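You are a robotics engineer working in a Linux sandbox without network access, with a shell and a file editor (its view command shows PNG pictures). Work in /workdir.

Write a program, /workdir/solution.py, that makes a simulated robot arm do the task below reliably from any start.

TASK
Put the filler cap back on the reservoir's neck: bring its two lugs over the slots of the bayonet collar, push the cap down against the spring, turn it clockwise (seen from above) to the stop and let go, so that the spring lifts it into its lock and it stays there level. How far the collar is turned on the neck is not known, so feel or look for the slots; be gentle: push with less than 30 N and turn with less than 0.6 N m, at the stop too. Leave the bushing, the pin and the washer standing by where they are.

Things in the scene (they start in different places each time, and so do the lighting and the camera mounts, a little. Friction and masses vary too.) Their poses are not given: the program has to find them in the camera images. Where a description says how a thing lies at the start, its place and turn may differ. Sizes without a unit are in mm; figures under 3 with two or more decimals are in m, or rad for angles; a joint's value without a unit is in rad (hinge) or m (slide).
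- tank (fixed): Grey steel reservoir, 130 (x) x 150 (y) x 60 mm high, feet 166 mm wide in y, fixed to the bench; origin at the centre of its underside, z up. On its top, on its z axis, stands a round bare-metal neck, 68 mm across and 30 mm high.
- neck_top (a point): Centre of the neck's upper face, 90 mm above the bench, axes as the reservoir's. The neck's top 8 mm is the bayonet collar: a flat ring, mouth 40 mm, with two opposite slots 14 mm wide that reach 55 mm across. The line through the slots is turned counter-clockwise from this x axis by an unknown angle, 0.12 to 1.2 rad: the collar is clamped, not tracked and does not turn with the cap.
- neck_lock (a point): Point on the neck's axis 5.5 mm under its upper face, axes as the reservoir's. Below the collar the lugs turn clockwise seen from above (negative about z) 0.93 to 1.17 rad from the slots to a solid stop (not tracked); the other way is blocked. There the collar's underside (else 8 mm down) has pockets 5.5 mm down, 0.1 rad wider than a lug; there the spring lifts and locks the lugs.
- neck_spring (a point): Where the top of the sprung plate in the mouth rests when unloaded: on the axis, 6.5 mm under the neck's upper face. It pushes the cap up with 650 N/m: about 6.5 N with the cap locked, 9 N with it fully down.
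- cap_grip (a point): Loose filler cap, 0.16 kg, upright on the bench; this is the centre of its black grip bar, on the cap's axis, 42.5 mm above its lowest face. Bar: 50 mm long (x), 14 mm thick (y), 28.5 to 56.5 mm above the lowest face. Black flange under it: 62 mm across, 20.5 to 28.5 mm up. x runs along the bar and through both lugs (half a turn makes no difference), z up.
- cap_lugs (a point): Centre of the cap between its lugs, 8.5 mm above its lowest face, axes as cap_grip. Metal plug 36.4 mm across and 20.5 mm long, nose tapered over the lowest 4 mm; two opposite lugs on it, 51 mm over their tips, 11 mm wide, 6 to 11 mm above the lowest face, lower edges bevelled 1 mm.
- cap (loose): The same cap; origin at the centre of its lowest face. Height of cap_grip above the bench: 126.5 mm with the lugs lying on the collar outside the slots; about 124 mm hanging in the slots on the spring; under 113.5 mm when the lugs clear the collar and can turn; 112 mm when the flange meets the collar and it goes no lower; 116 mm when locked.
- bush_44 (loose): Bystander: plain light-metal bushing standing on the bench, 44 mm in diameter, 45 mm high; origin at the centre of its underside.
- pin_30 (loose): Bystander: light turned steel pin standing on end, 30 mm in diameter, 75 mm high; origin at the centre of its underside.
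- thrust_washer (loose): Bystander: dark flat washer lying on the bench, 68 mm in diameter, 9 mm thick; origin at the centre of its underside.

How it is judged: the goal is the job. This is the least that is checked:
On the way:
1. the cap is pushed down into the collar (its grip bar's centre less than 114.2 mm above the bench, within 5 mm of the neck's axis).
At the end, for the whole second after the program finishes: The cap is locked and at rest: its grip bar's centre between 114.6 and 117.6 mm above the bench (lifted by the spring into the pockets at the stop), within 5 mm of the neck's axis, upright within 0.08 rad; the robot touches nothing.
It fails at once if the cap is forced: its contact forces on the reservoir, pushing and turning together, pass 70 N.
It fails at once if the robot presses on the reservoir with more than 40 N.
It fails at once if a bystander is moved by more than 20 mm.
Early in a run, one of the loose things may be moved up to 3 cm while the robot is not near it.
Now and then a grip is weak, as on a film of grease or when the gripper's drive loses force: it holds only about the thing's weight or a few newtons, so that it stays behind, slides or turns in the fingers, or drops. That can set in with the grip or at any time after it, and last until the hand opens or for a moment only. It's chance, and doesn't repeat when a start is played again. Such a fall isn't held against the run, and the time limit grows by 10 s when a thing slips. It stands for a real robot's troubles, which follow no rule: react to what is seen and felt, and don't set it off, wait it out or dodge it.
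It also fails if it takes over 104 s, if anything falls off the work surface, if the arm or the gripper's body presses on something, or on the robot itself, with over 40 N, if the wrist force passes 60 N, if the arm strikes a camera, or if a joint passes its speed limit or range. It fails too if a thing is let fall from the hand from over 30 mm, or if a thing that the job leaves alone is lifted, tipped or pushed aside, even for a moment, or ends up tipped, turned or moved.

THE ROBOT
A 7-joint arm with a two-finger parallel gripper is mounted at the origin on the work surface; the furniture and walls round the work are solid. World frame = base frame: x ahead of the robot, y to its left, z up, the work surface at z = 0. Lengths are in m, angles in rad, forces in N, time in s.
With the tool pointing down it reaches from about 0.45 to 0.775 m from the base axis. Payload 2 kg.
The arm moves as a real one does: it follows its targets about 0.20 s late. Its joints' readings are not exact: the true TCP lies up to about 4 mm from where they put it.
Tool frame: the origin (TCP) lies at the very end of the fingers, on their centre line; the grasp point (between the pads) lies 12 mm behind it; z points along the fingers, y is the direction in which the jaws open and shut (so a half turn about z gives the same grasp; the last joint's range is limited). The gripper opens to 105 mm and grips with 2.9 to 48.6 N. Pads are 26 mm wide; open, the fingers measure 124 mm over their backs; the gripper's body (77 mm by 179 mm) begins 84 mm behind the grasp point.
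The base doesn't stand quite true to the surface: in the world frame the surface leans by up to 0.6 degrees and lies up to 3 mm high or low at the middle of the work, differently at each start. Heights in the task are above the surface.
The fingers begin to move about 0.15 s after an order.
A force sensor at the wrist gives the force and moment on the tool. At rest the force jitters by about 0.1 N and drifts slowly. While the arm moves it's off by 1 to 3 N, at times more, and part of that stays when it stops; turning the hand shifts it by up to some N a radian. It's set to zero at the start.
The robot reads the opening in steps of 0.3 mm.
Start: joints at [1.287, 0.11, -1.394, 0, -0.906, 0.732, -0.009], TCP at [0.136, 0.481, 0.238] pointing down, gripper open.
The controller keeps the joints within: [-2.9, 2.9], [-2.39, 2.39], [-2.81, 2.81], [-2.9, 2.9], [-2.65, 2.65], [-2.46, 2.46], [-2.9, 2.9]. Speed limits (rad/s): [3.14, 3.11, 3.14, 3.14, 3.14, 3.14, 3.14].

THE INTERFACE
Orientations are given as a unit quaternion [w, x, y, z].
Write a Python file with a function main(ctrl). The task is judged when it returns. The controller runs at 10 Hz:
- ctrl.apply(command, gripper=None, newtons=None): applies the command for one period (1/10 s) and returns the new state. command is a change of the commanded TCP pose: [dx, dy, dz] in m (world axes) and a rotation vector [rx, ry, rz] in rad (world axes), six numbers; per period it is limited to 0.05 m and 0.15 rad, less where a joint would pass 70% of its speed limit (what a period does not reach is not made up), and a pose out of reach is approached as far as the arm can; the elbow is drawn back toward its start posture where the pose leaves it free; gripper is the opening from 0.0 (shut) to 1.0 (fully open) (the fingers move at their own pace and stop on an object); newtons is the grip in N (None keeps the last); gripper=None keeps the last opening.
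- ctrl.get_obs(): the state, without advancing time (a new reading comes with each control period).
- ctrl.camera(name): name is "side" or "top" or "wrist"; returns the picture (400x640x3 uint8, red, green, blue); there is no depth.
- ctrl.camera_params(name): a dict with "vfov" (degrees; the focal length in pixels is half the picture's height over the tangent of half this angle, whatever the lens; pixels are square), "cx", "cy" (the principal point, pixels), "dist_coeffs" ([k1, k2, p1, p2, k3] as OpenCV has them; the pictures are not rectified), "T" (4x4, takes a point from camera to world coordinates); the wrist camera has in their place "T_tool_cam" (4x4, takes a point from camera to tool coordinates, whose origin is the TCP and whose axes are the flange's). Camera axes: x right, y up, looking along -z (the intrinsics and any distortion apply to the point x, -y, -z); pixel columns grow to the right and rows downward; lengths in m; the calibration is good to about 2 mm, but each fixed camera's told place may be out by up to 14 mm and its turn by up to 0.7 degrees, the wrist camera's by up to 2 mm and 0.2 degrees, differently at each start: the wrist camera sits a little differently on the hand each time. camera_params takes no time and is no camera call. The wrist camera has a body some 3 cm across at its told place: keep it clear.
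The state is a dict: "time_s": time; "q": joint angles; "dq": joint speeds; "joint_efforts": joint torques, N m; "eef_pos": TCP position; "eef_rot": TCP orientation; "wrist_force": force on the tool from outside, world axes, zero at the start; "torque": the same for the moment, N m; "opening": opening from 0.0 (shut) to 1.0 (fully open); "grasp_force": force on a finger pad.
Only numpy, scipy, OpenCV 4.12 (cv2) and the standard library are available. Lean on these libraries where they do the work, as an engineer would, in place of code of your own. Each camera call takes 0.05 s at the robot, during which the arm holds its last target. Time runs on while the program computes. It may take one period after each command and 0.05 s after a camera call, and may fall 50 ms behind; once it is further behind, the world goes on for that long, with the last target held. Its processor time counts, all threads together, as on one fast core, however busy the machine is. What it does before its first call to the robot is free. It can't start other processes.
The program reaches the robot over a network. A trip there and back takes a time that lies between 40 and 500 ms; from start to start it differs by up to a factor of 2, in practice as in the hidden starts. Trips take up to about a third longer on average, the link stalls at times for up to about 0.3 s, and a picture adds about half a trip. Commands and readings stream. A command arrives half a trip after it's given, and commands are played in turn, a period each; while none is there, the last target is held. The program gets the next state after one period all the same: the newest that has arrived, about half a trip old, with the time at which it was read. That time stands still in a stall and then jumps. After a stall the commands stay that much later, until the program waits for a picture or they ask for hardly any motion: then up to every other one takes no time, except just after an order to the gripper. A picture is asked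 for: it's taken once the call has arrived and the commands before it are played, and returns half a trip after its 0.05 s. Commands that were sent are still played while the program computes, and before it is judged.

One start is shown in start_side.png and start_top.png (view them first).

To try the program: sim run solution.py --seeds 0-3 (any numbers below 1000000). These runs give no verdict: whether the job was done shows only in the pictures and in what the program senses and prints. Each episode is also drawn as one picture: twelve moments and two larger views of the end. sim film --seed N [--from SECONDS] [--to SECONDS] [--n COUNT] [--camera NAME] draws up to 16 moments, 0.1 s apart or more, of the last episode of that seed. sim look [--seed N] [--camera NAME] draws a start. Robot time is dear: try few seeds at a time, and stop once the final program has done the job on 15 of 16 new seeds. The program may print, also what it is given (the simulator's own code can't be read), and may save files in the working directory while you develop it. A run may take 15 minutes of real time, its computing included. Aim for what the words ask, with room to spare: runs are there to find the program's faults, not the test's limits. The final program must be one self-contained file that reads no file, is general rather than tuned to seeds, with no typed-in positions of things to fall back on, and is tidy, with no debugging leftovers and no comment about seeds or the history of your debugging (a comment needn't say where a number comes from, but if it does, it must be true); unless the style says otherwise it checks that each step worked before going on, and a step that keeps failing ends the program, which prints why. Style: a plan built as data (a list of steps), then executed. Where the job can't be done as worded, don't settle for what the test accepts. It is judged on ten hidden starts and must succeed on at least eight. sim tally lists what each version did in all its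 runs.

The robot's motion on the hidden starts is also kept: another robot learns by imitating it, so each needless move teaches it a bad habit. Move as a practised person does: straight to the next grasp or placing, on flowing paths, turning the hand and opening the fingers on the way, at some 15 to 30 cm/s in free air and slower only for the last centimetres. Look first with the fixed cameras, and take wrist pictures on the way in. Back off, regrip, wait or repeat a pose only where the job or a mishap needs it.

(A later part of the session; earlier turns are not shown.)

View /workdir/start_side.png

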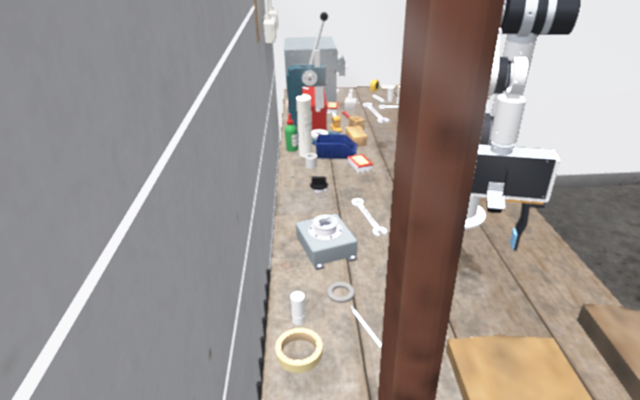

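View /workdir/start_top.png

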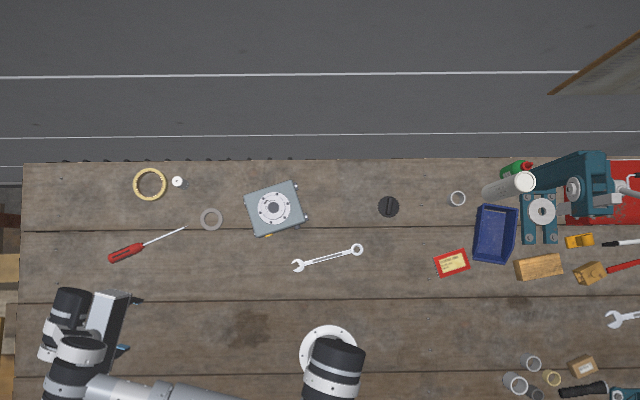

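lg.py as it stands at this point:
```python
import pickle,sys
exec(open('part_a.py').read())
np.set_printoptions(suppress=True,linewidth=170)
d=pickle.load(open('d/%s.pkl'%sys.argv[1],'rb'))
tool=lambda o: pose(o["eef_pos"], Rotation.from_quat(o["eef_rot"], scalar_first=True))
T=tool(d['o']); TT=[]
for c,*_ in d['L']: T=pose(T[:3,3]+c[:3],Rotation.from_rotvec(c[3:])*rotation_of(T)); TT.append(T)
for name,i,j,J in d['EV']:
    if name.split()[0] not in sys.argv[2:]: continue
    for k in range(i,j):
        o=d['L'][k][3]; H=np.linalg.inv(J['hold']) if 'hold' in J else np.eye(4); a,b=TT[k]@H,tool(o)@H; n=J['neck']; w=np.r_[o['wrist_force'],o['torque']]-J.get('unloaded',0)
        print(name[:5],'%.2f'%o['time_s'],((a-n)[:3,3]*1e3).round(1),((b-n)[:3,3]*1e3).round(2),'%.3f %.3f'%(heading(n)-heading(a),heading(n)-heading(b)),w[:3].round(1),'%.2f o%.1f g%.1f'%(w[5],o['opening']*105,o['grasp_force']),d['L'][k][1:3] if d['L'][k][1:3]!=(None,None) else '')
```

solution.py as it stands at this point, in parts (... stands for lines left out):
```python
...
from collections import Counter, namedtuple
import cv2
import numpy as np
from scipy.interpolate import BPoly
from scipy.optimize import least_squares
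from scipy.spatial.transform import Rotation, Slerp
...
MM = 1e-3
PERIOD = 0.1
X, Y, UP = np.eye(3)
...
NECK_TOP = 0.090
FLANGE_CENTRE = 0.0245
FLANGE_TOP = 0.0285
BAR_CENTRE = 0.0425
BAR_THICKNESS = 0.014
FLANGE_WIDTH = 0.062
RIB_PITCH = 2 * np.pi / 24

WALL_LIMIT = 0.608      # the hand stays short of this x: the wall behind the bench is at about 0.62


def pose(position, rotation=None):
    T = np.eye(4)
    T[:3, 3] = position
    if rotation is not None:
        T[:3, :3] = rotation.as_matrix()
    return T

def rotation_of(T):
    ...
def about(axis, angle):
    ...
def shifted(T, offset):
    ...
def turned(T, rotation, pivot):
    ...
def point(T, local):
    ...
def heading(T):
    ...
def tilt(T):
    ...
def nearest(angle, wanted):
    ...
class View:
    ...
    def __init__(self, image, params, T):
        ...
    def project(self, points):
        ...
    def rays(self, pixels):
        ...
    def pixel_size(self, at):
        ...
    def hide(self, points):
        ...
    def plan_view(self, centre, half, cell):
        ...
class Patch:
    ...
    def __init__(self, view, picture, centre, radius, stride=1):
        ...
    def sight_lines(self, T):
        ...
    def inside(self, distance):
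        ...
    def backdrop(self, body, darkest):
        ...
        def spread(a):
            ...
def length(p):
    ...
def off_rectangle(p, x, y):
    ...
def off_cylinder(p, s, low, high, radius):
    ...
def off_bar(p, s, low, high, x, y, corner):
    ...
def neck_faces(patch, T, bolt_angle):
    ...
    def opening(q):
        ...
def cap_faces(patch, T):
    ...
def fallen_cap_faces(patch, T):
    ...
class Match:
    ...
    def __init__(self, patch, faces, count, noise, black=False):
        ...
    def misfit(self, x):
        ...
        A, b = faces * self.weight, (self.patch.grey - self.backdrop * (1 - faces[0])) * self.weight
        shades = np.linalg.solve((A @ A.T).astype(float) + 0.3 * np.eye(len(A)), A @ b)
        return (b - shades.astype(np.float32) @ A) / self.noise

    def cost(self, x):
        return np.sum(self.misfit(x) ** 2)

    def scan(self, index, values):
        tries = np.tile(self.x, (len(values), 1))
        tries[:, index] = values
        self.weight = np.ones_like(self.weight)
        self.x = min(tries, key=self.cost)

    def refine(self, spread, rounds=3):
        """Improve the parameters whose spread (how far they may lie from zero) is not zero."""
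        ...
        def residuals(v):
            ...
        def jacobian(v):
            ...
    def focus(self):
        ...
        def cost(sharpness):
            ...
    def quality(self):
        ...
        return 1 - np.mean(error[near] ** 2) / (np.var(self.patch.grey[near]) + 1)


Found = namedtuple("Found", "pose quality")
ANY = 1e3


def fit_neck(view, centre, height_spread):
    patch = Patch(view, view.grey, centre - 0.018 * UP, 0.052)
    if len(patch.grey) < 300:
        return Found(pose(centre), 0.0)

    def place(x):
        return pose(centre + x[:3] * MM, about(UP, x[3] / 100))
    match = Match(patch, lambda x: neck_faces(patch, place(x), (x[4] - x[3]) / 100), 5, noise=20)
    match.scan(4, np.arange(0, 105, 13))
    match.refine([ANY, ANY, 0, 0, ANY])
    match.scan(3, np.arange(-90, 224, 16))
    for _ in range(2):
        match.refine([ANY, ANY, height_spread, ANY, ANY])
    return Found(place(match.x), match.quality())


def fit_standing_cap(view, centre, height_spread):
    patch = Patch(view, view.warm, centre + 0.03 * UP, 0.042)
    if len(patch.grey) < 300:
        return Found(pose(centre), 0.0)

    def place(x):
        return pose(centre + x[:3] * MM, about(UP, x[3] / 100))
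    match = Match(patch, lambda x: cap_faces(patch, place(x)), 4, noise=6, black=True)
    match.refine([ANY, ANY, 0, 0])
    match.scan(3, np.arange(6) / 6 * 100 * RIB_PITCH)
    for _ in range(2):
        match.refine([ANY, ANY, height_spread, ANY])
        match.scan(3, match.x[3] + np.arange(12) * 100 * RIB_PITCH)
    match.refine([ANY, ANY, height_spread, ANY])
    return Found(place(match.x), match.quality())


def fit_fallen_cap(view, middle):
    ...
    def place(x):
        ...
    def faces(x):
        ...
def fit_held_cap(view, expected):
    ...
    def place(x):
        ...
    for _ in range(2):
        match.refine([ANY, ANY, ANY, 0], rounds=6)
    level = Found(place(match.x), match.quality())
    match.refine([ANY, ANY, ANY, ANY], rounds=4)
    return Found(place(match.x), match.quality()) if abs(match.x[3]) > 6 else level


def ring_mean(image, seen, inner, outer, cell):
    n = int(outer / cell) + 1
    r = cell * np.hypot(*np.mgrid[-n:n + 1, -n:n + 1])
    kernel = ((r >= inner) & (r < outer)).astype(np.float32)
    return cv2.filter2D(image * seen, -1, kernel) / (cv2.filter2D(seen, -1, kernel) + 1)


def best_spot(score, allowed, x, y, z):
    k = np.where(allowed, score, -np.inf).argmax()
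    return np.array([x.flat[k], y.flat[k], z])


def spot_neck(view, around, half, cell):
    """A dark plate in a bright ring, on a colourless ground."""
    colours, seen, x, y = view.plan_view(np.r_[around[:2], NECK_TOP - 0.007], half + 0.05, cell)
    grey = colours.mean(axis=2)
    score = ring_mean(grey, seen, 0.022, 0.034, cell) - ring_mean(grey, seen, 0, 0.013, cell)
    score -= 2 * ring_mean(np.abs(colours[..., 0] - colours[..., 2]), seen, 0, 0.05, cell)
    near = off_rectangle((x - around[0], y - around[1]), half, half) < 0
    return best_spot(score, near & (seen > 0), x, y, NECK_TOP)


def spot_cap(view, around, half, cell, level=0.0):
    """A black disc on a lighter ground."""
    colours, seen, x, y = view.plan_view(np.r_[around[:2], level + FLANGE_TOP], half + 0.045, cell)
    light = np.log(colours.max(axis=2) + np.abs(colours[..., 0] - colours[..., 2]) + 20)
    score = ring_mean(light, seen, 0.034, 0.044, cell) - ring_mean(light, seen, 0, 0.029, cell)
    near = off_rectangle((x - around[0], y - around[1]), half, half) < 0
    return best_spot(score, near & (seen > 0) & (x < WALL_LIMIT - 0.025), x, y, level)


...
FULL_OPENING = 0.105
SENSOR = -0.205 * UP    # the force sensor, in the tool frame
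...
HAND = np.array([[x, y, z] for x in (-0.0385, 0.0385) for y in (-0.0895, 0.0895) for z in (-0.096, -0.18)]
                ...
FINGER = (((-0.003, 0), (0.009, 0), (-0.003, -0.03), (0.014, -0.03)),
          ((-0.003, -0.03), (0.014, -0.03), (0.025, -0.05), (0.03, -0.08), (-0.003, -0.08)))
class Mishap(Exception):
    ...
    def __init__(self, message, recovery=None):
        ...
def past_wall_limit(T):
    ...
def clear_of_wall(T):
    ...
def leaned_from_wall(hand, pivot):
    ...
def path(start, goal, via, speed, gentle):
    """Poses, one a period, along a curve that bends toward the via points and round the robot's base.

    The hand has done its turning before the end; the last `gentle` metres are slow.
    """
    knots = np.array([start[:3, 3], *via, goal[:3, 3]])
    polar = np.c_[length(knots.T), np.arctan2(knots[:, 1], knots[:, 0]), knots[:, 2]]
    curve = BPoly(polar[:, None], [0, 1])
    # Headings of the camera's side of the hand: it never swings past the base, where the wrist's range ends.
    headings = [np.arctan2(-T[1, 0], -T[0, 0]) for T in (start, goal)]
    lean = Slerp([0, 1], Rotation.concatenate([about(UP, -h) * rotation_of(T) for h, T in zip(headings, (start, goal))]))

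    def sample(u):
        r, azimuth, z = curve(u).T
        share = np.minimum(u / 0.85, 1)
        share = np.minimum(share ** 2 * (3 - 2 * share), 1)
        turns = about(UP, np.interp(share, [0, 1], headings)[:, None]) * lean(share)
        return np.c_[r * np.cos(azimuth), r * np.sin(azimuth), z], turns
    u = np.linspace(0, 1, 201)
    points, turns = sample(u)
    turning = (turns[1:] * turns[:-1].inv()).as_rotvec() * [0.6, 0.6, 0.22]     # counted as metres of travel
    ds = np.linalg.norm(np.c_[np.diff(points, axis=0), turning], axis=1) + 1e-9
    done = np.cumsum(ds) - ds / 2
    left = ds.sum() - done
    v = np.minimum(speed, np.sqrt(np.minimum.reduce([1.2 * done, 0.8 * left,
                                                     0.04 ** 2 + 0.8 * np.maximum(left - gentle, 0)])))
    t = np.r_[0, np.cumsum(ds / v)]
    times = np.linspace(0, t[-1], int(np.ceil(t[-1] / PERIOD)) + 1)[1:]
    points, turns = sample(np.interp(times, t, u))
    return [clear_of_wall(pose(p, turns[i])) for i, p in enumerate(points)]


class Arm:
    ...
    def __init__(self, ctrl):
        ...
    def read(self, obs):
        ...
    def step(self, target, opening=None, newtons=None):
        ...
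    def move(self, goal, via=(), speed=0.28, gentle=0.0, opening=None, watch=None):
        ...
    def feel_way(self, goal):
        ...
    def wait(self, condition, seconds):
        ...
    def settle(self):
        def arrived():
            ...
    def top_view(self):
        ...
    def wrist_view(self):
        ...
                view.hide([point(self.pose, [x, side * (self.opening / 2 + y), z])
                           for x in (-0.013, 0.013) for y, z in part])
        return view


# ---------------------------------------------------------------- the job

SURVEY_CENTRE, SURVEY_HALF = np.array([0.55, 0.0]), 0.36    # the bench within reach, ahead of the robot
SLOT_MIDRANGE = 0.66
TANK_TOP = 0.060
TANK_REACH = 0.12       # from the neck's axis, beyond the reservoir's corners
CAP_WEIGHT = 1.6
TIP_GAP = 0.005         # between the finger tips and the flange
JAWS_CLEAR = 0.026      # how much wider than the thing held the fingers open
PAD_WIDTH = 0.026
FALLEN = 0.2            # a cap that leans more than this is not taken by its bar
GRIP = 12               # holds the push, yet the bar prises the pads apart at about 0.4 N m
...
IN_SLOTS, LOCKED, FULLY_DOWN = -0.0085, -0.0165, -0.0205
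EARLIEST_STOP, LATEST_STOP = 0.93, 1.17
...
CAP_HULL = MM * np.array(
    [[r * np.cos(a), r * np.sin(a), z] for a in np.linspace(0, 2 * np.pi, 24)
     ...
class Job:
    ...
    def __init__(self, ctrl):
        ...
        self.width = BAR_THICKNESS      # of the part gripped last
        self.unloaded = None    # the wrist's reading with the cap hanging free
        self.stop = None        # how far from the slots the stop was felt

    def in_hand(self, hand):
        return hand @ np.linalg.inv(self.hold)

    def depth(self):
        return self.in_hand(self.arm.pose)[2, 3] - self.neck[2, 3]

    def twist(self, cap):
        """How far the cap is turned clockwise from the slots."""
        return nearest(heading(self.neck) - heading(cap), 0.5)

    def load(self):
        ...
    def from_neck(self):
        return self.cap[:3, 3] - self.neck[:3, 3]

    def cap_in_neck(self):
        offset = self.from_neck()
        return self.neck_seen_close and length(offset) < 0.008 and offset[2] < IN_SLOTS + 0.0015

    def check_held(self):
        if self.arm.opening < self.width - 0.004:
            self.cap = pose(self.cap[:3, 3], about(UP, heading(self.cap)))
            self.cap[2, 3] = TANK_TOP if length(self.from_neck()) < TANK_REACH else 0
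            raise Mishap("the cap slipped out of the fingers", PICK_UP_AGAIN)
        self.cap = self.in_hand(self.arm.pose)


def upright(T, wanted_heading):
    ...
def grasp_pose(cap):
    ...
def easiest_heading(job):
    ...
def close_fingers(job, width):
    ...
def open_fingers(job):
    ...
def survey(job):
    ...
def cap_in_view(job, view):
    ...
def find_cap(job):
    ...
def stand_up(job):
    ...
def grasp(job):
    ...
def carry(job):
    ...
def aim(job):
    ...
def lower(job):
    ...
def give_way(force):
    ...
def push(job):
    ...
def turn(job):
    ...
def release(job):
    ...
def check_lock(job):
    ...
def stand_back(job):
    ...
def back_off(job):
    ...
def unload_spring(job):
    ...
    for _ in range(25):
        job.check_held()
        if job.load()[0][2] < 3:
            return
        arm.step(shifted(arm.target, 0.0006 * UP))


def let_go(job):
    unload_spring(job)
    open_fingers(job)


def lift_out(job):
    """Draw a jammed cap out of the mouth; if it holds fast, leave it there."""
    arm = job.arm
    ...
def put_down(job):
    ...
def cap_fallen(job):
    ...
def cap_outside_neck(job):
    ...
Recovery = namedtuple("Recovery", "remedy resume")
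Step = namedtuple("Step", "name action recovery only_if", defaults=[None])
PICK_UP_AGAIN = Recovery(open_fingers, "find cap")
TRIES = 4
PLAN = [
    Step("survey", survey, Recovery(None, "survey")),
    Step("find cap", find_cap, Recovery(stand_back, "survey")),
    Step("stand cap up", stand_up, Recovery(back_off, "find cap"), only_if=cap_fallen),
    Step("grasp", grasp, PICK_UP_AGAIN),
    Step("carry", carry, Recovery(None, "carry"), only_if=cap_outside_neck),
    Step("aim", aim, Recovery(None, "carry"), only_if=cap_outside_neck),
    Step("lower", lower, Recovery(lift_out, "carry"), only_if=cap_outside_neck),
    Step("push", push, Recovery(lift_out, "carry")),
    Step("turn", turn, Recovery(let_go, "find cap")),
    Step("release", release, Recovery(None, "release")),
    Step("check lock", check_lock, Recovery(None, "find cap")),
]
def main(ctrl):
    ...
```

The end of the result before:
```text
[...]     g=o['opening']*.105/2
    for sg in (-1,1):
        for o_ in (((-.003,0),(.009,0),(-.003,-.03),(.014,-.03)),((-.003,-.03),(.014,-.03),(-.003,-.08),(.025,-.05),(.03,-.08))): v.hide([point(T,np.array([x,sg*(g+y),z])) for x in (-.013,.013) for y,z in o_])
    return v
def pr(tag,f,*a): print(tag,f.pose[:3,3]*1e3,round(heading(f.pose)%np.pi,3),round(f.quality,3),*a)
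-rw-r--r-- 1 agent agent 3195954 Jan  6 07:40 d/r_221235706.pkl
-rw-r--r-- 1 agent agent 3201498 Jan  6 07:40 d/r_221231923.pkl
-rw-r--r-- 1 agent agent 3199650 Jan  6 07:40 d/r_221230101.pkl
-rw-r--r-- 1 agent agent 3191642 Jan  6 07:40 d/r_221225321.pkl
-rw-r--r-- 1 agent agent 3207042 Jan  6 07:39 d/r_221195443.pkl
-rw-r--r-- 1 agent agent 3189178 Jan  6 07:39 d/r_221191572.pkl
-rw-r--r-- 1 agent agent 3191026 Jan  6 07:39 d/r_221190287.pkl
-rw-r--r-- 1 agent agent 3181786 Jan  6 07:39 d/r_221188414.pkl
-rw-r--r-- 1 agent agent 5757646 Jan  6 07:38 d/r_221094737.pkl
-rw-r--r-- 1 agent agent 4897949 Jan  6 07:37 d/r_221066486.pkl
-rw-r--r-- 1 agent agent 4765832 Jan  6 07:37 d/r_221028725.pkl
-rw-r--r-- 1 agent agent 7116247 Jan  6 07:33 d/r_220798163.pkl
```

```bash
cd /workdir && cat > rl.py <<'E'
import pickle,sys,glob,os
exec(open('solution.py').read())
np.set_printoptions(precision=2,suppress=True,linewidth=170)
def tool(o): return pose(o["eef_pos"], Rotation.from_quat(o["eef_rot"], scalar_first=True))
class C:
    def __init__(s,P): s.P=P
    def get_obs(s): return s.P[3]
    def camera(s,n): return s.P[1]
    def camera_params(s,n): return s.P[2]
Arm.settle=lambda s:None
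for f in sorted(glob.glob('d/r_*.pkl'))[-int(sys.argv[1]):]:
    d=pickle.load(open(f,'rb')); J=d['EV'][-1][3]; n=J['neck']
    v=Arm(C(d['P'][-1])).wrist_view()
    cap=fit_standing_cap(v, spot_cap(v,n[:3,3],.02,.001,n[2,3]+LOCKED),5)
    E={e[0]:e for e in d['EV']}
    o=d['L'][E['turn'][2]-1][3]; dep=(tool(o)@np.linalg.inv(J['hold']))[2,3]-n[2,3]
    print(f,'stop %.2f'%J['stop'],'cap',(cap.pose-n)[:3,3]*1e3,'tw %.3f'%nearest(heading(n)-heading(cap.pose),.5),'dep at stop %.1f'%(dep*1e3),'neck z %.1f'%(n[2,3]*1e3),'hold',J['hold'][:3,3]*1e3)
E
python rl.py 8
```

```text
d/r_221188414.pkl stop 0.91 cap [  2.01   1.97 -17.45] tw 0.922 dep at stop -20.1 neck z 91.3 hold [-0.34 -1.37 33.89]
d/r_221190287.pkl stop 0.98 cap [  2.59   1.18 -16.77] tw 0.961 dep at stop -20.3 neck z 90.0 hold [ 0.09 -2.48 33.66]
d/r_221191572.pkl stop 0.97 cap [ -0.17   0.3  -16.06] tw 0.952 dep at stop -20.1 neck z 90.8 hold [ 0.39 -0.1  34.1 ]
d/r_221195443.pkl stop 1.09 cap [  1.17   2.65 -16.21] tw 1.053 dep at stop -20.1 neck z 88.9 hold [ 2.96 -0.76 41.46]
d/r_221225321.pkl stop 0.98 cap [  2.24   0.28 -16.79] tw 0.953 dep at stop -19.8 neck z 89.2 hold [-0.94 -2.95 33.67]
d/r_221230101.pkl stop 1.01 cap [  1.91   0.79 -15.91] tw 1.000 dep at stop -19.3 neck z 92.9 hold [ 0.18 -1.44 33.82]
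d/r_221231923.pkl stop 1.14 cap [  2.1    1.22 -16.87] tw 1.127 dep at stop -20.0 neck z 91.3 hold [ 0.25 -1.42 34.04]
d/r_221235706.pkl stop 1.17 cap [  1.19   1.27 -16.33] tw 1.164 dep at stop -19.7 neck z 92.7 hold [ 0.15 -0.85 34.31]
```

```bash
cd /workdir && python lg.py r_221188414 turn release | tail -32; echo; python lg.py r_221190287 turn release | tail -22
```

```text
turn 13.10 [ -0.1  -0.1 -20. ] [  0.25   0.2  -20.03] -0.000 -0.000 [-2.6 -1.7 12.5] -0.00 o14.0 g12.0 
turn 13.20 [ -0.1  -0.1 -20. ] [  0.22   0.2  -20.1 ] 0.020 -0.000 [-3.3 -1.9 16.2] 0.00 o14.0 g12.0 
turn 13.30 [ -0.2  -0.1 -19.8] [  0.22   0.21 -20.1 ] 0.060 0.000 [-3.2 -1.5 15.9] 0.01 o14.0 g12.0 
turn 13.40 [ -0.2  -0.1 -19.6] [  0.25   0.29 -20.1 ] 0.120 0.008 [-3.3  0.5 14.7] 0.11 o14.0 g12.0 
turn 13.49 [ -0.2  -0.  -19.5] [  0.36   0.4  -20.1 ] 0.199 0.027 [-2.   2.4 12.9] 0.13 o14.0 g12.0 
turn 13.60 [ -0.2   0.1 -19.4] [  0.65   0.53 -20.08] 0.254 0.068 [-1.   3.1 11.2] 0.12 o14.0 g12.0 
turn 13.70 [ -0.2   0.2 -19.4] [  0.93   0.64 -20.08] 0.304 0.125 [-2.   1.8 11.6] 0.09 o14.0 g12.0 
turn 13.80 [ -0.2   0.3 -19.4] [  1.1    0.88 -20.09] 0.356 0.185 [-0.2  0.5 10.7] 0.07 o14.0 g12.0 
turn 13.90 [ -0.1   0.3 -19.4] [  1.14   1.09 -20.07] 0.412 0.241 [-0.   1.2 10.9] 0.09 o14.0 g12.0 
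turn 14.00 [ -0.    0.4 -19.4] [  1.13   1.28 -20.07] 0.468 0.295 [ 0.4  2.2 10.3] 0.10 o14.0 g12.0 
turn 14.10 [  0.1   0.4 -19.4] [  1.16   1.43 -20.07] 0.523 0.349 [ 1.1  2.8 11.4] 0.10 o14.0 g12.0 
turn 14.20 [  0.2   0.5 -19.4] [  1.23   1.55 -20.07] 0.577 0.404 [ 1.5  2.3 10.3] 0.09 o14.0 g12.0 
turn 14.30 [  0.3   0.6 -19.4] [  1.36   1.66 -20.06] 0.632 0.459 [ 0.1  1.6 10.6] 0.09 o14.0 g12.0 
turn 14.40 [  0.3   0.6 -19.4] [  1.49   1.75 -20.05] 0.687 0.514 [ 0.2  1.5 10.4] 0.08 o14.0 g12.0 
turn 14.50 [  0.4   0.6 -19.4] [  1.56   1.83 -20.04] 0.742 0.569 [0.3 2.5 9.9] 0.08 o14.0 g12.0 
turn 14.60 [  0.5   0.7 -19.4] [  1.56   1.92 -20.05] 0.797 0.623 [ 0.2  2.3 10.8] 0.12 o14.0 g12.0 
turn 14.70 [  0.6   0.7 -19.4] [  1.57   2.04 -20.05] 0.838 0.678 [-0.6  3.1 10.6] 0.15 o14.0 g12.0 
turn 14.80 [  0.6   0.8 -19.4] [  1.59   2.13 -20.05] 0.863 0.732 [-0.9  3.  11.7] 0.15 o14.0 g12.0 
turn 14.89 [  0.6   0.9 -19.3] [  1.63   2.19 -20.04] 0.883 0.778 [-1.5  2.6 11.9] 0.14 o14.0 g12.0 
turn 15.00 [  0.5   0.9 -19.3] [  1.69   2.22 -20.04] 0.890 0.822 [-0.3  1.7 10.7] 0.13 o14.0 g12.0 
turn 15.10 [  0.5   1.  -19.3] [  1.72   2.24 -20.04] 0.892 0.851 [ 0.2  1.8 10.7] 0.12 o14.0 g12.0 
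turn 15.20 [  0.6   1.  -19.3] [  1.72   2.25 -20.06] 0.912 0.871 [ 0.2  1.5 10.5] 0.11 o14.0 g12.0 
turn 15.30 [  0.6   1.  -19.3] [  1.73   2.27 -20.05] 0.932 0.882 [ 0.4  1.1 10.2] 0.11 o14.0 g12.0 
turn 15.40 [  0.6   1.  -19.3] [  1.72   2.28 -20.06] 0.952 0.895 [0.4 1.1 9.6] 0.10 o14.0 g12.0 
turn 15.50 [  0.6   1.  -19.3] [  1.72   2.24 -20.06] 0.965 0.910 [-0.1  0.9  9.9] 0.22 o14.0 g12.0 
relea 15.60 [  0.6   1.  -19.3] [  1.67   2.11 -20.09] 0.930 0.928 [-0.6 -1.7 10.2] 0.30 o14.0 g12.0 
relea 15.70 [  0.6   1.  -19.3] [  1.7   1.9 -20.1] 0.930 0.943 [-1.9 -2.4 10.4] 0.30 o14.0 g12.1 (0.380952380952381, None)
relea 15.80 [  0.6   1.  -19.3] [  1.69   1.89 -20.09] 0.930 0.945 [-2.1 -2.  10.6] 0.30 o14.0 g12.1 
relea 15.90 [  0.6   1.  -19.3] [  1.67   1.91 -20.25] 0.930 0.940 [0.1 0.3 1. ] -0.01 o16.1 g0.0 
relea 16.00 [  0.6   1.  -19.3] [  1.73   1.95 -20.19] 0.930 0.935 [0.5 0.4 2. ] -0.00 o30.1 g0.0 

turn 15.46 [  0.6   0.1 -19. ] [  1.23   1.28 -20.32] 0.664 0.486 [-0.4  1.6 10.8] 0.08 o14.0 g12.0 
turn 15.56 [  0.7   0.1 -19. ] [  1.35   1.27 -20.33] 0.717 0.538 [1.2 1.2 9.4] 0.08 o14.0 g12.0 
turn 15.66 [  0.8   0.  -19. ] [  1.49   1.25 -20.32] 0.769 0.591 [0.4 1.  9.8] 0.08 o14.0 g12.0 
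turn 15.76 [  0.9  -0.  -19. ] [  1.62   1.23 -20.32] 0.822 0.643 [ 0.6  0.4 10.1] 0.07 o14.0 g12.0 
turn 15.86 [  1.   -0.1 -19. ] [  1.74   1.11 -20.33] 0.853 0.696 [1.5 1.5 8.9] 0.07 o14.0 g12.0 
turn 15.96 [  1.1  -0.1 -19.1] [  1.88   0.98 -20.34] 0.873 0.748 [0.7 1.3 9.2] 0.07 o14.0 g12.0 
turn 16.06 [  1.1  -0.1 -19.1] [  2.     0.86 -20.33] 0.890 0.795 [0.8 1.  9.5] 0.08 o14.0 g12.0 
turn 16.16 [  1.1  -0.1 -19.1] [  2.09   0.77 -20.33] 0.890 0.831 [1.3 0.5 8.9] 0.07 o14.0 g12.0 
turn 16.26 [  1.1  -0.1 -19.2] [  2.14   0.7  -20.34] 0.901 0.858 [1.  0.6 9.1] 0.06 o14.0 g12.0 
turn 16.36 [  1.2  -0.2 -19.2] [  2.2    0.67 -20.32] 0.921 0.875 [0.3 0.7 9. ] 0.06 o14.0 g12.0 
turn 16.46 [  1.2  -0.2 -19.3] [  2.22   0.64 -20.33] 0.941 0.887 [0.7 0.8 9. ] 0.07 o14.0 g12.0 
turn 16.56 [  1.2  -0.2 -19.3] [  2.25   0.62 -20.34] 0.957 0.900 [0.7 1.  9.2] 0.07 o14.0 g12.0 
turn 16.66 [  1.2  -0.2 -19.4] [  2.3    0.57 -20.32] 0.970 0.916 [0.6 0.7 9.3] 0.06 o14.0 g12.0 
turn 16.76 [  1.3  -0.2 -19.4] [  2.33   0.55 -20.33] 0.986 0.933 [0.8 0.8 9.3] 0.07 o14.0 g12.0 
turn 16.86 [  1.3  -0.3 -19.4] [  2.37   0.51 -20.33] 1.003 0.949 [0.6 0.7 9.2] 0.09 o14.0 g12.0 
turn 16.96 [  1.3  -0.3 -19.5] [  2.52   0.59 -20.33] 1.019 0.963 [1.1 1.  8.6] 0.19 o14.0 g12.0 
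turn 17.06 [  1.4  -0.3 -19.5] [  2.74   0.7  -20.32] 1.033 0.978 [1.3 2.2 8.7] 0.32 o14.0 g12.0 
relea 17.16 [  1.4  -0.3 -19.5] [  2.73   0.73 -20.33] 0.998 0.994 [0.9 2.2 8.4] 0.38 o14.0 g12.2 
relea 17.26 [  1.4  -0.3 -19.5] [  2.73   0.75 -20.33] 0.998 1.009 [0.6 2.2 7.9] 0.41 o14.4 g12.3 (0.380952380952381, None)
relea 17.36 [  1.4  -0.3 -19.5] [  2.74   0.76 -20.33] 0.998 1.013 [0.8 2.1 7.7] 0.41 o14.7 g12.4 
relea 17.46 [  1.4  -0.3 -19.5] [  2.72   0.76 -20.33] 0.998 1.008 [0.9 1.7 6.1] 0.07 o14.7 g2.7 
relea 17.56 [  1.4  -0.3 -19.5] [  2.68   0.7  -20.33] 0.998 1.003 [1.  0.3 6.5] -0.00 o26.4 g2.4
```

```bash
cd /workdir && cat > sv.py <<'E'
import pickle,sys,glob,os
exec(open('solution.py').read())
np.set_printoptions(precision=0,suppress=True,linewidth=170)
seen=set()
for f in sorted(glob.glob('d/r_*.pkl')):
    d=pickle.load(open(f,'rb'))
    P=[p for p in d['P'] if p[0]=='top']
    if not P: continue
    n,im,p=P[0][:3]
    key=round(float(np.array(p['T']).sum()),5)
    if key in seen: continue
    seen.add(key)
    v=View(im,p,p['T'])
    out=[]
    for h in (.36,.44,.5):
        out+= [spot_cap(v,SURVEY_CENTRE,h,.003)[:2]*1e3]
    for h in (.36,.44,.5):
        out+= [spot_neck(v,SURVEY_CENTRE,h,.003)[:2]*1e3]
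    print(f,*out)
E
python sv.py
```

```text
d/r_219063741.pkl [ 448. -222.] [ 448. -222.] [ 448. -222.] [442. 105.] [442. 105.] [442. 105.]
d/r_219724141.pkl [ 478. -105.] [ 478. -105.] [ 478. -105.] [457. 105.] [457. 105.] [457. 105.]
d/r_219850424.pkl [463. -75.] [463. -75.] [463. -75.] [412. 144.] [412. 144.] [412. 144.]
d/r_219880972.pkl [ 487. -144.] [ 487. -144.] [ 487. -144.] [484.  33.] [484.  33.] [484.  33.]
d/r_219885364.pkl [ 517. -105.] [ 517. -105.] [ 517. -105.] [463. 102.] [463. 102.] [52. 30.]
d/r_219892834.pkl [415. -81.] [415. -81.] [415. -81.] [448. 126.] [448. 126.] [448. 126.]
d/r_219894491.pkl [535. -87.] [535. -87.] [535. -87.] [430.  96.] [430.  96.] [430.  96.]
d/r_219930240.pkl [439. -36.] [439. -36.] [439. -36.] [469. 183.] [469. 183.] [52. 18.]
d/r_220714432.pkl [ 412. -192.] [ 412. -192.] [ 412. -192.] [460. 129.] [460. 129.] [52. 30.]
d/r_220729961.pkl [ 472. -228.] [ 472. -228.] [ 472. -228.] [421. 192.] [421. 192.] [421. 192.]
d/r_220798163.pkl [ 544. -111.] [ 544. -111.] [52.  9.] [493. 177.] [493. 177.] [64. 30.]
d/r_221066486.pkl [ 511. -195.] [ 511. -195.] [ 511. -195.] [412. 174.] [412. 174.] [412. 174.]
d/r_221188414.pkl [ 487. -111.] [ 487. -111.] [ 487. -111.] [445. 204.] [445. 204.] [445. 204.]
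d/r_221191572.pkl [ 499. -105.] [ 499. -105.] [52.  3.] [445. 198.] [445. 198.] [445. 198.]
d/r_221195443.pkl [ 538. -240.] [ 538. -240.] [ 538. -240.] [397. 201.] [397. 201.] [397. 201.]
d/r_221225321.pkl [ 493. -276.] [ 493. -276.] [ 493. -276.] [415. 108.] [415. 108.] [415. 108.]
d/r_221230101.pkl [ 484. -351.] [ 484. -351.] [ 484. -351.] [427.   6.] [427.   6.] [427.   6.]
d/r_221231923.pkl [ 400. -255.] [ 400. -255.] [ 400. -255.] [478.   0.] [478.   0.] [478.   0.]
d/r_221235706.pkl [ 481. -147.] [ 481. -147.] [ 481. -147.] [469. 144.] [469. 144.] [61. 36.]
```

```bash
cd /workdir && python - <<'E'
a=open('part_a.py').read()
def rep(s,o,n):
    assert s.count(o)==1,(o,s.count(o)); return s.replace(o,n)
a=rep(a,'''def best_spot(score, allowed, x, y, z):
    k = np.where(allowed, score, -np.inf).argmax()
    return np.array([x.flat[k], y.flat[k], z])
''','''def best_spot(score, seen, x, y, around, half):
    """Where the score is highest, near the given place and between the robot's base and the wall."""
    near = off_rectangle((x - around[0], y - around[1]), half, half) < 0
    k = np.where(near & (seen > 0) & (x > BASE_LIMIT) & (x < WALL_LIMIT - 0.025), score, -np.inf).argmax()
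    return x.flat[k], y.flat[k]
''')
a=rep(a,'''    near = off_rectangle((x - around[0], y - around[1]), half, half) < 0
    return best_spot(score, near & (seen > 0), x, y, NECK_TOP)
''','''    return np.r_[best_spot(score, seen, x, y, around, half), NECK_TOP]
''')
a=rep(a,'''    near = off_rectangle((x - around[0], y - around[1]), half, half) < 0
    return best_spot(score, near & (seen > 0) & (x < WALL_LIMIT - 0.025), x, y, level)
''','''    return np.r_[best_spot(score, seen, x, y, around, half), level]
''')
a=rep(a,'''WALL_LIMIT = 0.608      # the hand stays short of this x: the wall behind the bench is at about 0.62
''','''WALL_LIMIT = 0.608      # the hand stays short of this x: the wall behind the bench is at about 0.62
BASE_LIMIT = 0.2        # nothing is looked for short of this x, where the robot stands
ANY = 1e3               # the spread of a fitted parameter that is left free
''')
a=rep(a,'ANY = 1e3\n','')
a=rep(a,'def fit_neck(view, centre, height_spread):\n','def fit_neck(view, centre, height_spread):\n    """The pose of the neck\'s top, x along the slots, from a rough guess at its centre."""\n')
a=rep(a,'def fit_standing_cap(view, centre, height_spread):\n','def fit_standing_cap(view, centre, height_spread):\n    """The pose of the upright cap, from a rough guess at the centre of its lowest face."""\n')
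a=rep(a,'def ring_mean(image, seen, inner, outer, cell):\n','def ring_mean(image, seen, inner, outer, cell):\n    """The mean of what is seen in a ring round each cell of a plan view."""\n')
a=rep(a,'    def scan(self, index, values):\n','    def scan(self, index, values):\n        """Give one parameter the best of these values."""\n')
open('part_a.py','w').write(a)
b=open('part_b.py').read()
b=rep(b,'np.array([0.55, 0.0]), 0.36 ','np.array([0.45, 0.0]), 0.44 ')
b=rep(b,'''    lean = Slerp([0, 1], Rotation.concatenate([about(UP, -h) * rotation_of(T) for h, T in zip(headings, (start, goal))]))
''','''    leans = [about(UP, -h) * rotation_of(T) for h, T in zip(headings, (start, goal))]
    lean = Slerp([0, 1], Rotation.concatenate(leans))
''')
b=rep(b,'    def depth(self):\n','    def depth(self):\n        """Height of the held cap\'s lowest face, from the neck\'s top."""\n')
b=rep(b,'    def check_held(self):\n','    def check_held(self):\n        """Keep track of the held cap; if the fingers have shut on nothing, guess where it fell."""\n')
b=rep(b,'def let_go(job):\n','def let_go(job):\n    """Leave the cap in the neck, to take it afresh."""\n')
open('part_b.py','w').write(b)
E
sh mk; sed -i 's/(.36,.44,.5)/(.36,.44)/' sv.py; python sv.py; awk 'length>120' solution.py; python -m pyflakes solution.py; for n in $(grep -oE '^[A-Z_]+ =|^def [a-z_]+' solution.py | sed 's/def //; s/ =//'); do c=$(grep -cw $n solution.py); [ $c -lt 2 ] && echo unused $n; done; cat drop.py
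```

```text
d/r_219063741.pkl [ 447. -222.] [ 447. -222.] [441. 105.] [441. 105.]
d/r_219724141.pkl [ 477. -105.] [ 477. -105.] [459. 105.] [459. 105.]
d/r_219850424.pkl [465. -78.] [465. -78.] [414. 144.] [414. 144.]
d/r_219880972.pkl [ 489. -147.] [ 489. -147.] [483.  33.] [483.  33.]
d/r_219885364.pkl [ 516. -105.] [ 516. -105.] [462. 102.] [462. 102.]
d/r_219892834.pkl [414. -81.] [414. -81.] [447. 126.] [447. 126.]
d/r_219894491.pkl [534. -87.] [534. -87.] [432.  96.] [432.  96.]
d/r_219930240.pkl [441. -36.] [441. -36.] [471. 183.] [471. 183.]
d/r_220714432.pkl [ 411. -192.] [ 411. -192.] [459. 129.] [459. 129.]
d/r_220729961.pkl [ 474. -228.] [ 474. -228.] [420. 192.] [420. 192.]
d/r_220798163.pkl [ 546. -111.] [ 546. -111.] [492. 177.] [492. 177.]
d/r_221066486.pkl [ 510. -195.] [ 510. -195.] [411. 174.] [411. 174.]
d/r_221188414.pkl [ 486. -111.] [ 486. -111.] [447. 204.] [447. 204.]
d/r_221191572.pkl [ 498. -105.] [ 498. -105.] [444. 198.] [444. 198.]
d/r_221195443.pkl [ 540. -240.] [ 540. -240.] [396. 201.] [396. 201.]
d/r_221225321.pkl [ 495. -276.] [ 495. -276.] [414. 108.] [414. 108.]
d/r_221230101.pkl [ 486. -351.] [ 486. -351.] [426.   6.] [426.   6.]
d/r_221231923.pkl [ 399. -255.] [ 399. -255.] [477.   0.] [477.   0.]
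d/r_221235706.pkl [ 480. -147.] [ 480. -147.] [471. 144.] [471. 144.]
unused main

_main2=main
def main(ctrl):
    class D:
        n=None; k=None
        def __getattr__(s,a): return getattr(ctrl,a)
        def camera(s,n):
            im=ctrl.camera(n)
            if s.k is None: s.k=KS[int(im[::7,::7].sum())%len(KS)]
            return im
        def apply(s,c,gripper=None,newtons=None):
            if s.n is None and gripper==0: s.n=0
            elif s.n is not None: s.n+=1
            if gripper and s.n is not None: s.n=1000
            if s.n==s.k: gripper=0.165; print('DROP at',s.k,ctrl.get_obs()['eef_pos'].round(3))
            if s.n==s.k+3: gripper=0.0
            return ctrl.apply(c,gripper=gripper,newtons=newtons)
    _main2(D())
```

```bash
cd /workdir && (cat dev.py; echo "KS=[12]"; cat drop.py) > devdrop.py; sim run devdrop.py --seeds 9,11 2>&1 | cut -c1-200
```

```text
seed 9: ran (25.56 s, 0.98 s of it while the program computed)
  peaks (forces smoothed over 0.04 s; joint_speed as a share of its limit): {'wrist_N': 18.57, 'joint_speed': 0.26}
  printed:
        fit_neck [490.9 175.8  90. ] h0.347 tilt0.00 q0.942
        fit_standing_cap [ 546.8 -112.6    0. ] h0.818 tilt0.00 q0.920
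        fit_standing_cap [ 5.547e+02 -1.127e+02 -3.000e-01] h0.805 tilt0.00 q0.960
       find cap 0.0-4.6 
       grasp 4.6-6.5 
    DROP at 12 [ 0.558 -0.107  0.074]
       carry 6.5-7.9 
    7.9 s, carry: the cap slipped out of the fingers
        fit_standing_cap [553.3 -89.9  -1. ] h0.543 tilt0.00 q0.945
       find cap 8.4-10.0 
       grasp 10.0-11.7 
       carry 11.7-13.5 
        fit_held_cap [472.3 113.5 106.7] h0.346 tilt0.00 q0.967
        fit_neck [479.9 169.6  88.1] h0.329 tilt0.00 q0.972
       aim 13.5-14.1 hold [ 2.4 -0.2 44.3]
       push 15.3-18.8 depth -20.4 Fz -0.5..13.1 Flat 4.4 Tz 0.03 off [-0.3 -0.2]
       turn 18.8-22.3 depth -20.8 Fz 8.5..19.3 Flat 7.1 Tz 0.20 off [-1.  -0.8]
       release 22.3-22.8 depth -21.2 Fz 1.0..11.8 Flat 2.3 Tz 0.26 off [-1.  -0.8]
        fit_standing_cap [480.9 169.5  71.5] h2.384 tilt0.00 q0.934
    cap 16.6 mm down in the neck, turned 1.09 rad; stop felt at 1.07 rad
    cap locked after 24.1 s
    REC r_221560632
seed 11: ran (46.13 s, 2.15 s of it while the program computed)
  peaks (forces smoothed over 0.04 s; joint_speed as a share of its limit): {'wrist_N': 16.4, 'joint_speed': 0.63}
  printed:
        fit_neck [410.6 174.7  90. ] h0.823 tilt0.00 q0.949
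        fit_standing_cap [ 512.8 -196.3    0. ] h2.177 tilt0.00 q0.933
        fit_standing_cap [ 521.5 -172.2   -3.4] h2.159 tilt0.00 q0.986
       find cap 0.0-5.3 
       grasp 5.3-7.1 
    DROP at 12 [ 0.521 -0.17   0.051]
       carry 7.1-8.5 
    8.5 s, carry: the cap slipped out of the fingers
        fit_standing_cap [ 525.5 -128.2  -22.7] h2.055 tilt0.00 q0.704
        fit_standing_cap [ 525.4 -127.2  -29.7] h2.099 tilt0.00 q0.734
        fit_fallen_cap [ 521.6 -156.5    6.7] h2.720 tilt0.94 q0.949
       find cap 9.0-10.7 
        fit_standing_cap [428.8  -8.   -3.8] h2.468 tilt0.00 q0.986
       grasp 29.0-30.8 
       carry 30.8-33.1 
        fit_held_cap [396.9 105.  112.4] h0.823 tilt0.00 q0.971
        fit_neck [429.1 173.1  85.5] h0.807 tilt0.00 q0.964
       aim 33.1-33.8 hold [ 0.3 -0.5 33.8]
       push 35.1-38.8 depth -19.7 Fz -0.9..12.8 Flat 3.0 Tz 0.02 off [-0.1 -0. ]
       turn 38.8-42.6 depth -19.7 Fz 8.1..17.4 Flat 5.0 Tz 0.31 off [-0.3  0.7]
       release 42.6-43.1 depth -20.1 Fz 1.2..8.0 Flat 3.5 Tz 0.39 off [-0.3  0.7]
        fit_standing_cap [429.7 175.7  68.9] h2.899 tilt0.00 q0.954
    cap 16.6 mm down in the neck, turned 1.05 rad; stop felt at 1.07 rad
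    cap locked after 44.6 s
    REC r_221592384
seed 9 drawn, picture: /workdir/pics/film_41_9.png
seed 11 drawn, picture: /workdir/pics/film_41_11.png
2 run
```

```bash
cd /workdir && sim run solution.py --seeds 100-107 2>&1 | cut -c1-200
```

```text
seed 100: ran (24.02 s, 0.82 s of it while the program computed)
  peaks (forces smoothed over 0.04 s; joint_speed as a share of its limit): {'wrist_N': 16.49, 'joint_speed': 0.3}
  printed:
    cap 16.5 mm down in the neck, turned 1.14 rad; stop felt at 1.14 rad
    cap locked after 22.6 s
seed 101: ran (21.86 s, 0.8 s of it while the program computed)
  peaks (forces smoothed over 0.04 s; joint_speed as a share of its limit): {'wrist_N': 16.13, 'joint_speed': 0.32}
  printed:
    cap 16.9 mm down in the neck, turned 1.10 rad; stop felt at 1.11 rad
    cap locked after 20.4 s
seed 102: ran (19.95 s, 0.72 s of it while the program computed)
  peaks (forces smoothed over 0.04 s; joint_speed as a share of its limit): {'wrist_N': 14.0, 'joint_speed': 0.28}
  printed:
    cap 17.0 mm down in the neck, turned 1.13 rad; stop felt at 1.13 rad
    cap locked after 18.5 s
seed 103: ran (22.62 s, 0.74 s of it while the program computed)
  peaks (forces smoothed over 0.04 s; joint_speed as a share of its limit): {'wrist_N': 15.13, 'joint_speed': 0.19}
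  printed:
    cap 16.3 mm down in the neck, turned 1.09 rad; stop felt at 1.10 rad
    cap locked after 21.2 s
seed 104: ran (19.91 s, 0.79 s of it while the program computed)
  peaks (forces smoothed over 0.04 s; joint_speed as a share of its limit): {'wrist_N': 16.15, 'joint_speed': 0.37}
  printed:
    cap 16.0 mm down in the neck, turned 0.99 rad; stop felt at 1.01 rad
    cap locked after 18.4 s
seed 105: ran (22.66 s, 0.68 s of it while the program computed)
  peaks (forces smoothed over 0.04 s; joint_speed as a share of its limit): {'wrist_N': 18.87, 'joint_speed': 0.19}
  printed:
    cap 16.4 mm down in the neck, turned 1.12 rad; stop felt at 1.14 rad
    cap locked after 21.2 s
seed 106: ran (44.4 s, 1.78 s of it while the program computed)
  peaks (forces smoothed over 0.04 s; joint_speed as a share of its limit): {'wrist_N': 16.99, 'joint_speed': 0.3}
  printed:
    cap 16.7 mm down in the neck, turned -0.39 rad; stop felt at 1.19 rad
    22.4 s, check lock: the cap is not locked
    cap 16.5 mm down in the neck, turned -0.39 rad; stop felt at 1.20 rad
    29.1 s, check lock: the cap is not locked
    cap 16.4 mm down in the neck, turned -0.39 rad; stop felt at 1.20 rad
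    35.8 s, check lock: the cap is not locked
    cap 16.4 mm down in the neck, turned -0.39 rad; stop felt at 1.19 rad
    43.0 s, check lock: the cap is not locked
    giving up: 'check lock' failed 4 times
seed 107: ran (21.96 s, 0.85 s of it while the program computed)
  peaks (forces smoothed over 0.04 s; joint_speed as a share of its limit): {'wrist_N': 16.87, 'joint_speed': 0.28}
  printed:
    cap 17.1 mm down in the neck, turned 0.99 rad; stop felt at 1.00 rad
    cap locked after 20.5 s
seed 100 drawn, picture: /workdir/pics/film_49_100.png
seed 101 drawn, picture: /workdir/pics/film_49_101.png
seed 102 drawn, picture: /workdir/pics/film_49_102.png
seed 103 drawn, picture: /workdir/pics/film_49_103.png
seed 104 drawn, picture: /workdir/pics/film_49_104.png
seed 105 drawn, picture: /workdir/pics/film_49_105.png
seed 106 drawn, picture: /workdir/pics/film_49_106.png
seed 107 drawn, picture: /workdir/pics/film_49_107.png
8 run
```

```bash
cd /workdir && sed 's/^TRIES = 4/TRIES = 1/' dev.py > dev1.py && sim run dev1.py --seeds 106 2>&1 | cut -c1-200
```

View /workdir/pics/film_49_106.png

```text
seed 106: ran (22.47 s, 0.76 s of it while the program computed)
  peaks (forces smoothed over 0.04 s; joint_speed as a share of its limit): {'wrist_N': 14.28, 'joint_speed': 0.3}
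  printed:
        fit_neck [481.9  93.9  90. ] h0.434 tilt0.00 q0.953
        fit_standing_cap [ 419.1 -257.     0. ] h1.965 tilt0.00 q0.972
        fit_standing_cap [ 447.3 -261.1   -1.4] h1.955 tilt0.00 q0.981
       find cap 0.0-5.5 
       grasp 5.5-7.3 
       carry 7.3-10.2 
        fit_held_cap [463.3  30.4 112. ] h0.434 tilt0.00 q0.914
        fit_neck [484.4 102.4  90.8] h0.428 tilt0.00 q0.964
       aim 10.2-10.8 hold [ 0.3 -1.  34. ]
       push 12.0-15.2 depth -19.6 Fz -0.4..12.3 Flat 2.7 Tz 0.01 off [-0. -0.]
       turn 15.2-19.0 depth -19.8 Fz 9.5..14.8 Flat 6.1 Tz 0.30 off [ 0.6 -0.4]
       release 19.0-19.6 depth -20.1 Fz 1.1..13.5 Flat 8.1 Tz 0.32 off [ 0.6 -0.4]
        fit_standing_cap [485.1 103.3  74.3] h0.844 tilt0.00 q0.938
    cap 16.5 mm down in the neck, turned -0.42 rad; stop felt at 1.17 rad
    21.0 s, check lock: the cap is not locked
    giving up: 'check lock' failed 1 times
    REC r_221778306
seed 106 drawn, picture: /workdir/pics/film_50_106.png
1 run
```

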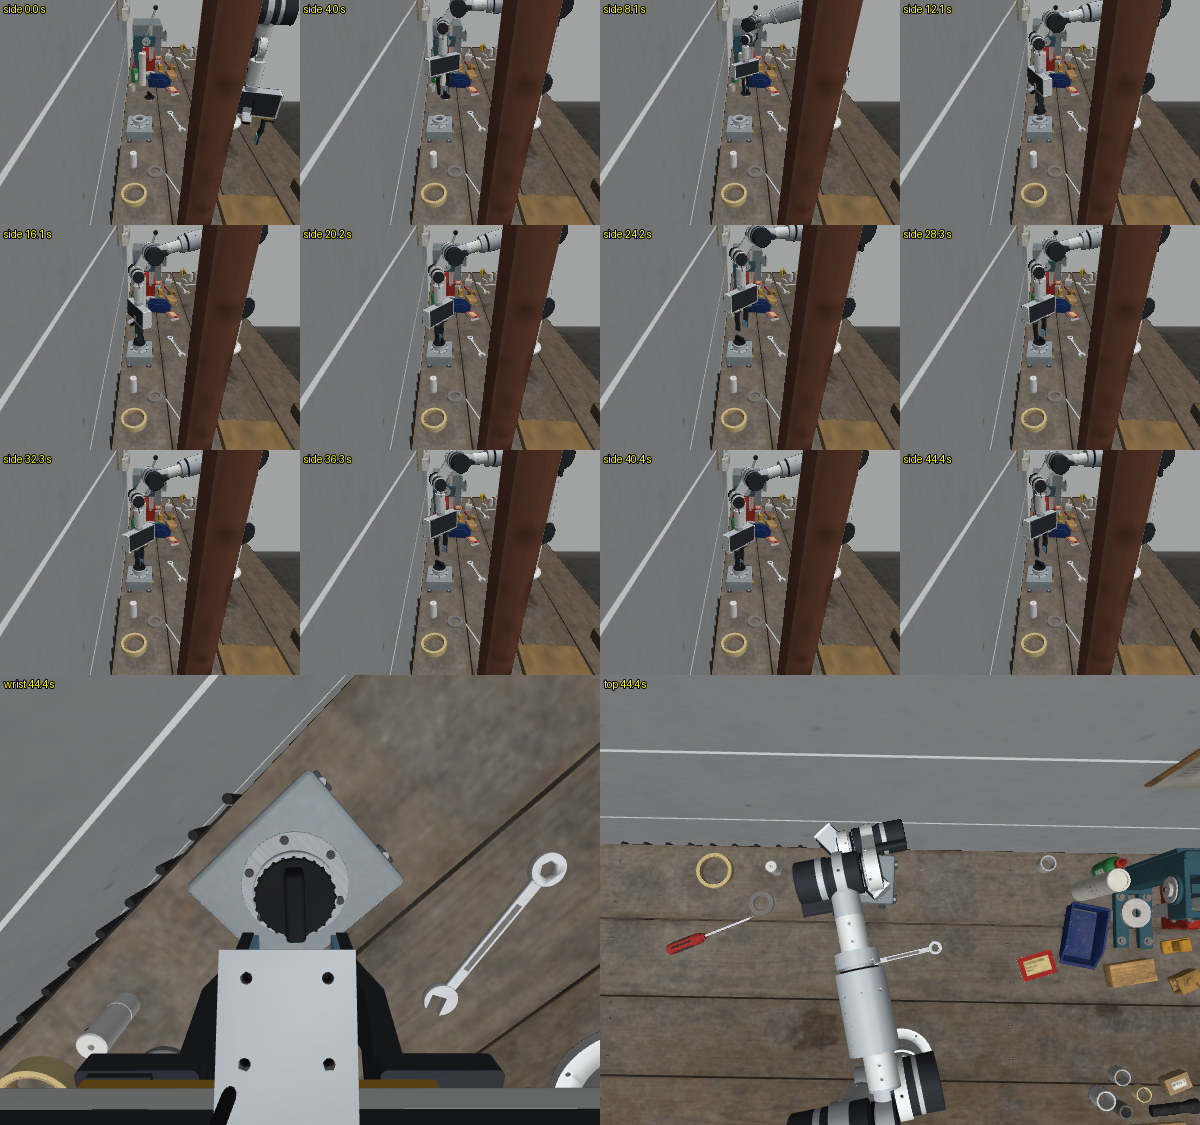

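```bash
cd /workdir && cat > hd.py <<'E'
import pickle,sys,glob,os
exec(open('solution.py').read())
np.set_printoptions(precision=2,suppress=True,linewidth=200)
class C:
    def __init__(s,P): s.P=P
    def get_obs(s): return s.P[3]
    def camera(s,n): return s.P[1]
    def camera_params(s,n): return s.P[2]
Arm.settle=lambda s:None
_scan=Match.scan; LAST=[]
def scan(self,i,vals,**k):
    if len(vals)==12 and i==3:
        t=np.tile(self.x,(12,1)); t[:,3]=vals; self.weight=np.ones_like(self.weight)
        c=np.array([self.cost(x) for x in t]); LAST.append((self,c,vals))
        print((vals/100%np.pi),'\n',c.round(0))
    _scan(self,i,vals,**k)
Match.scan=scan
d=pickle.load(open('d/r_221778306.pkl','rb')); J=d['EV'][-1][3]; n=J['neck']
v=Arm(C(d['P'][-1])).wrist_view()
cap=fit_standing_cap(v, spot_cap(v,n[:3,3],.02,.001,n[2,3]+LOCKED),5)
m=LAST[-1][0]; p=m.patch; S=[]
for dx in (0,157):
    x=m.x.copy(); x[3]+=dx; m.weight[:]=1; r=m.noise*m.misfit(x)
    a=np.zeros(p.mask.shape,'f4');c=a.copy(); a[p.mask]=p.grey; c[p.mask]=128+4*r
    S.append(np.vstack([cv2.resize(i,(450,450)) for i in (255*(a/255)**.5,c)]).clip(0,255).astype('u1'))
cv2.imwrite('d/o.png',np.hstack(S))
E
python hd.py
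```

View /workdir/d/o.png

```text
[0.06 0.32 0.58 0.84 1.1  1.37 1.63 1.89 2.15 2.41 2.67 2.94] 
 [17103. 17431. 14611. 13925. 16120. 18381. 16811. 14791. 14410. 14297. 14337. 14704.]
[0.84 1.11 1.37 1.63 1.89 2.15 2.42 2.68 2.94 0.06 0.32 0.58] 
 [12927. 15289. 17582. 15807. 13692. 13339. 13287. 13283. 13741. 16298. 16925. 13860.]
```

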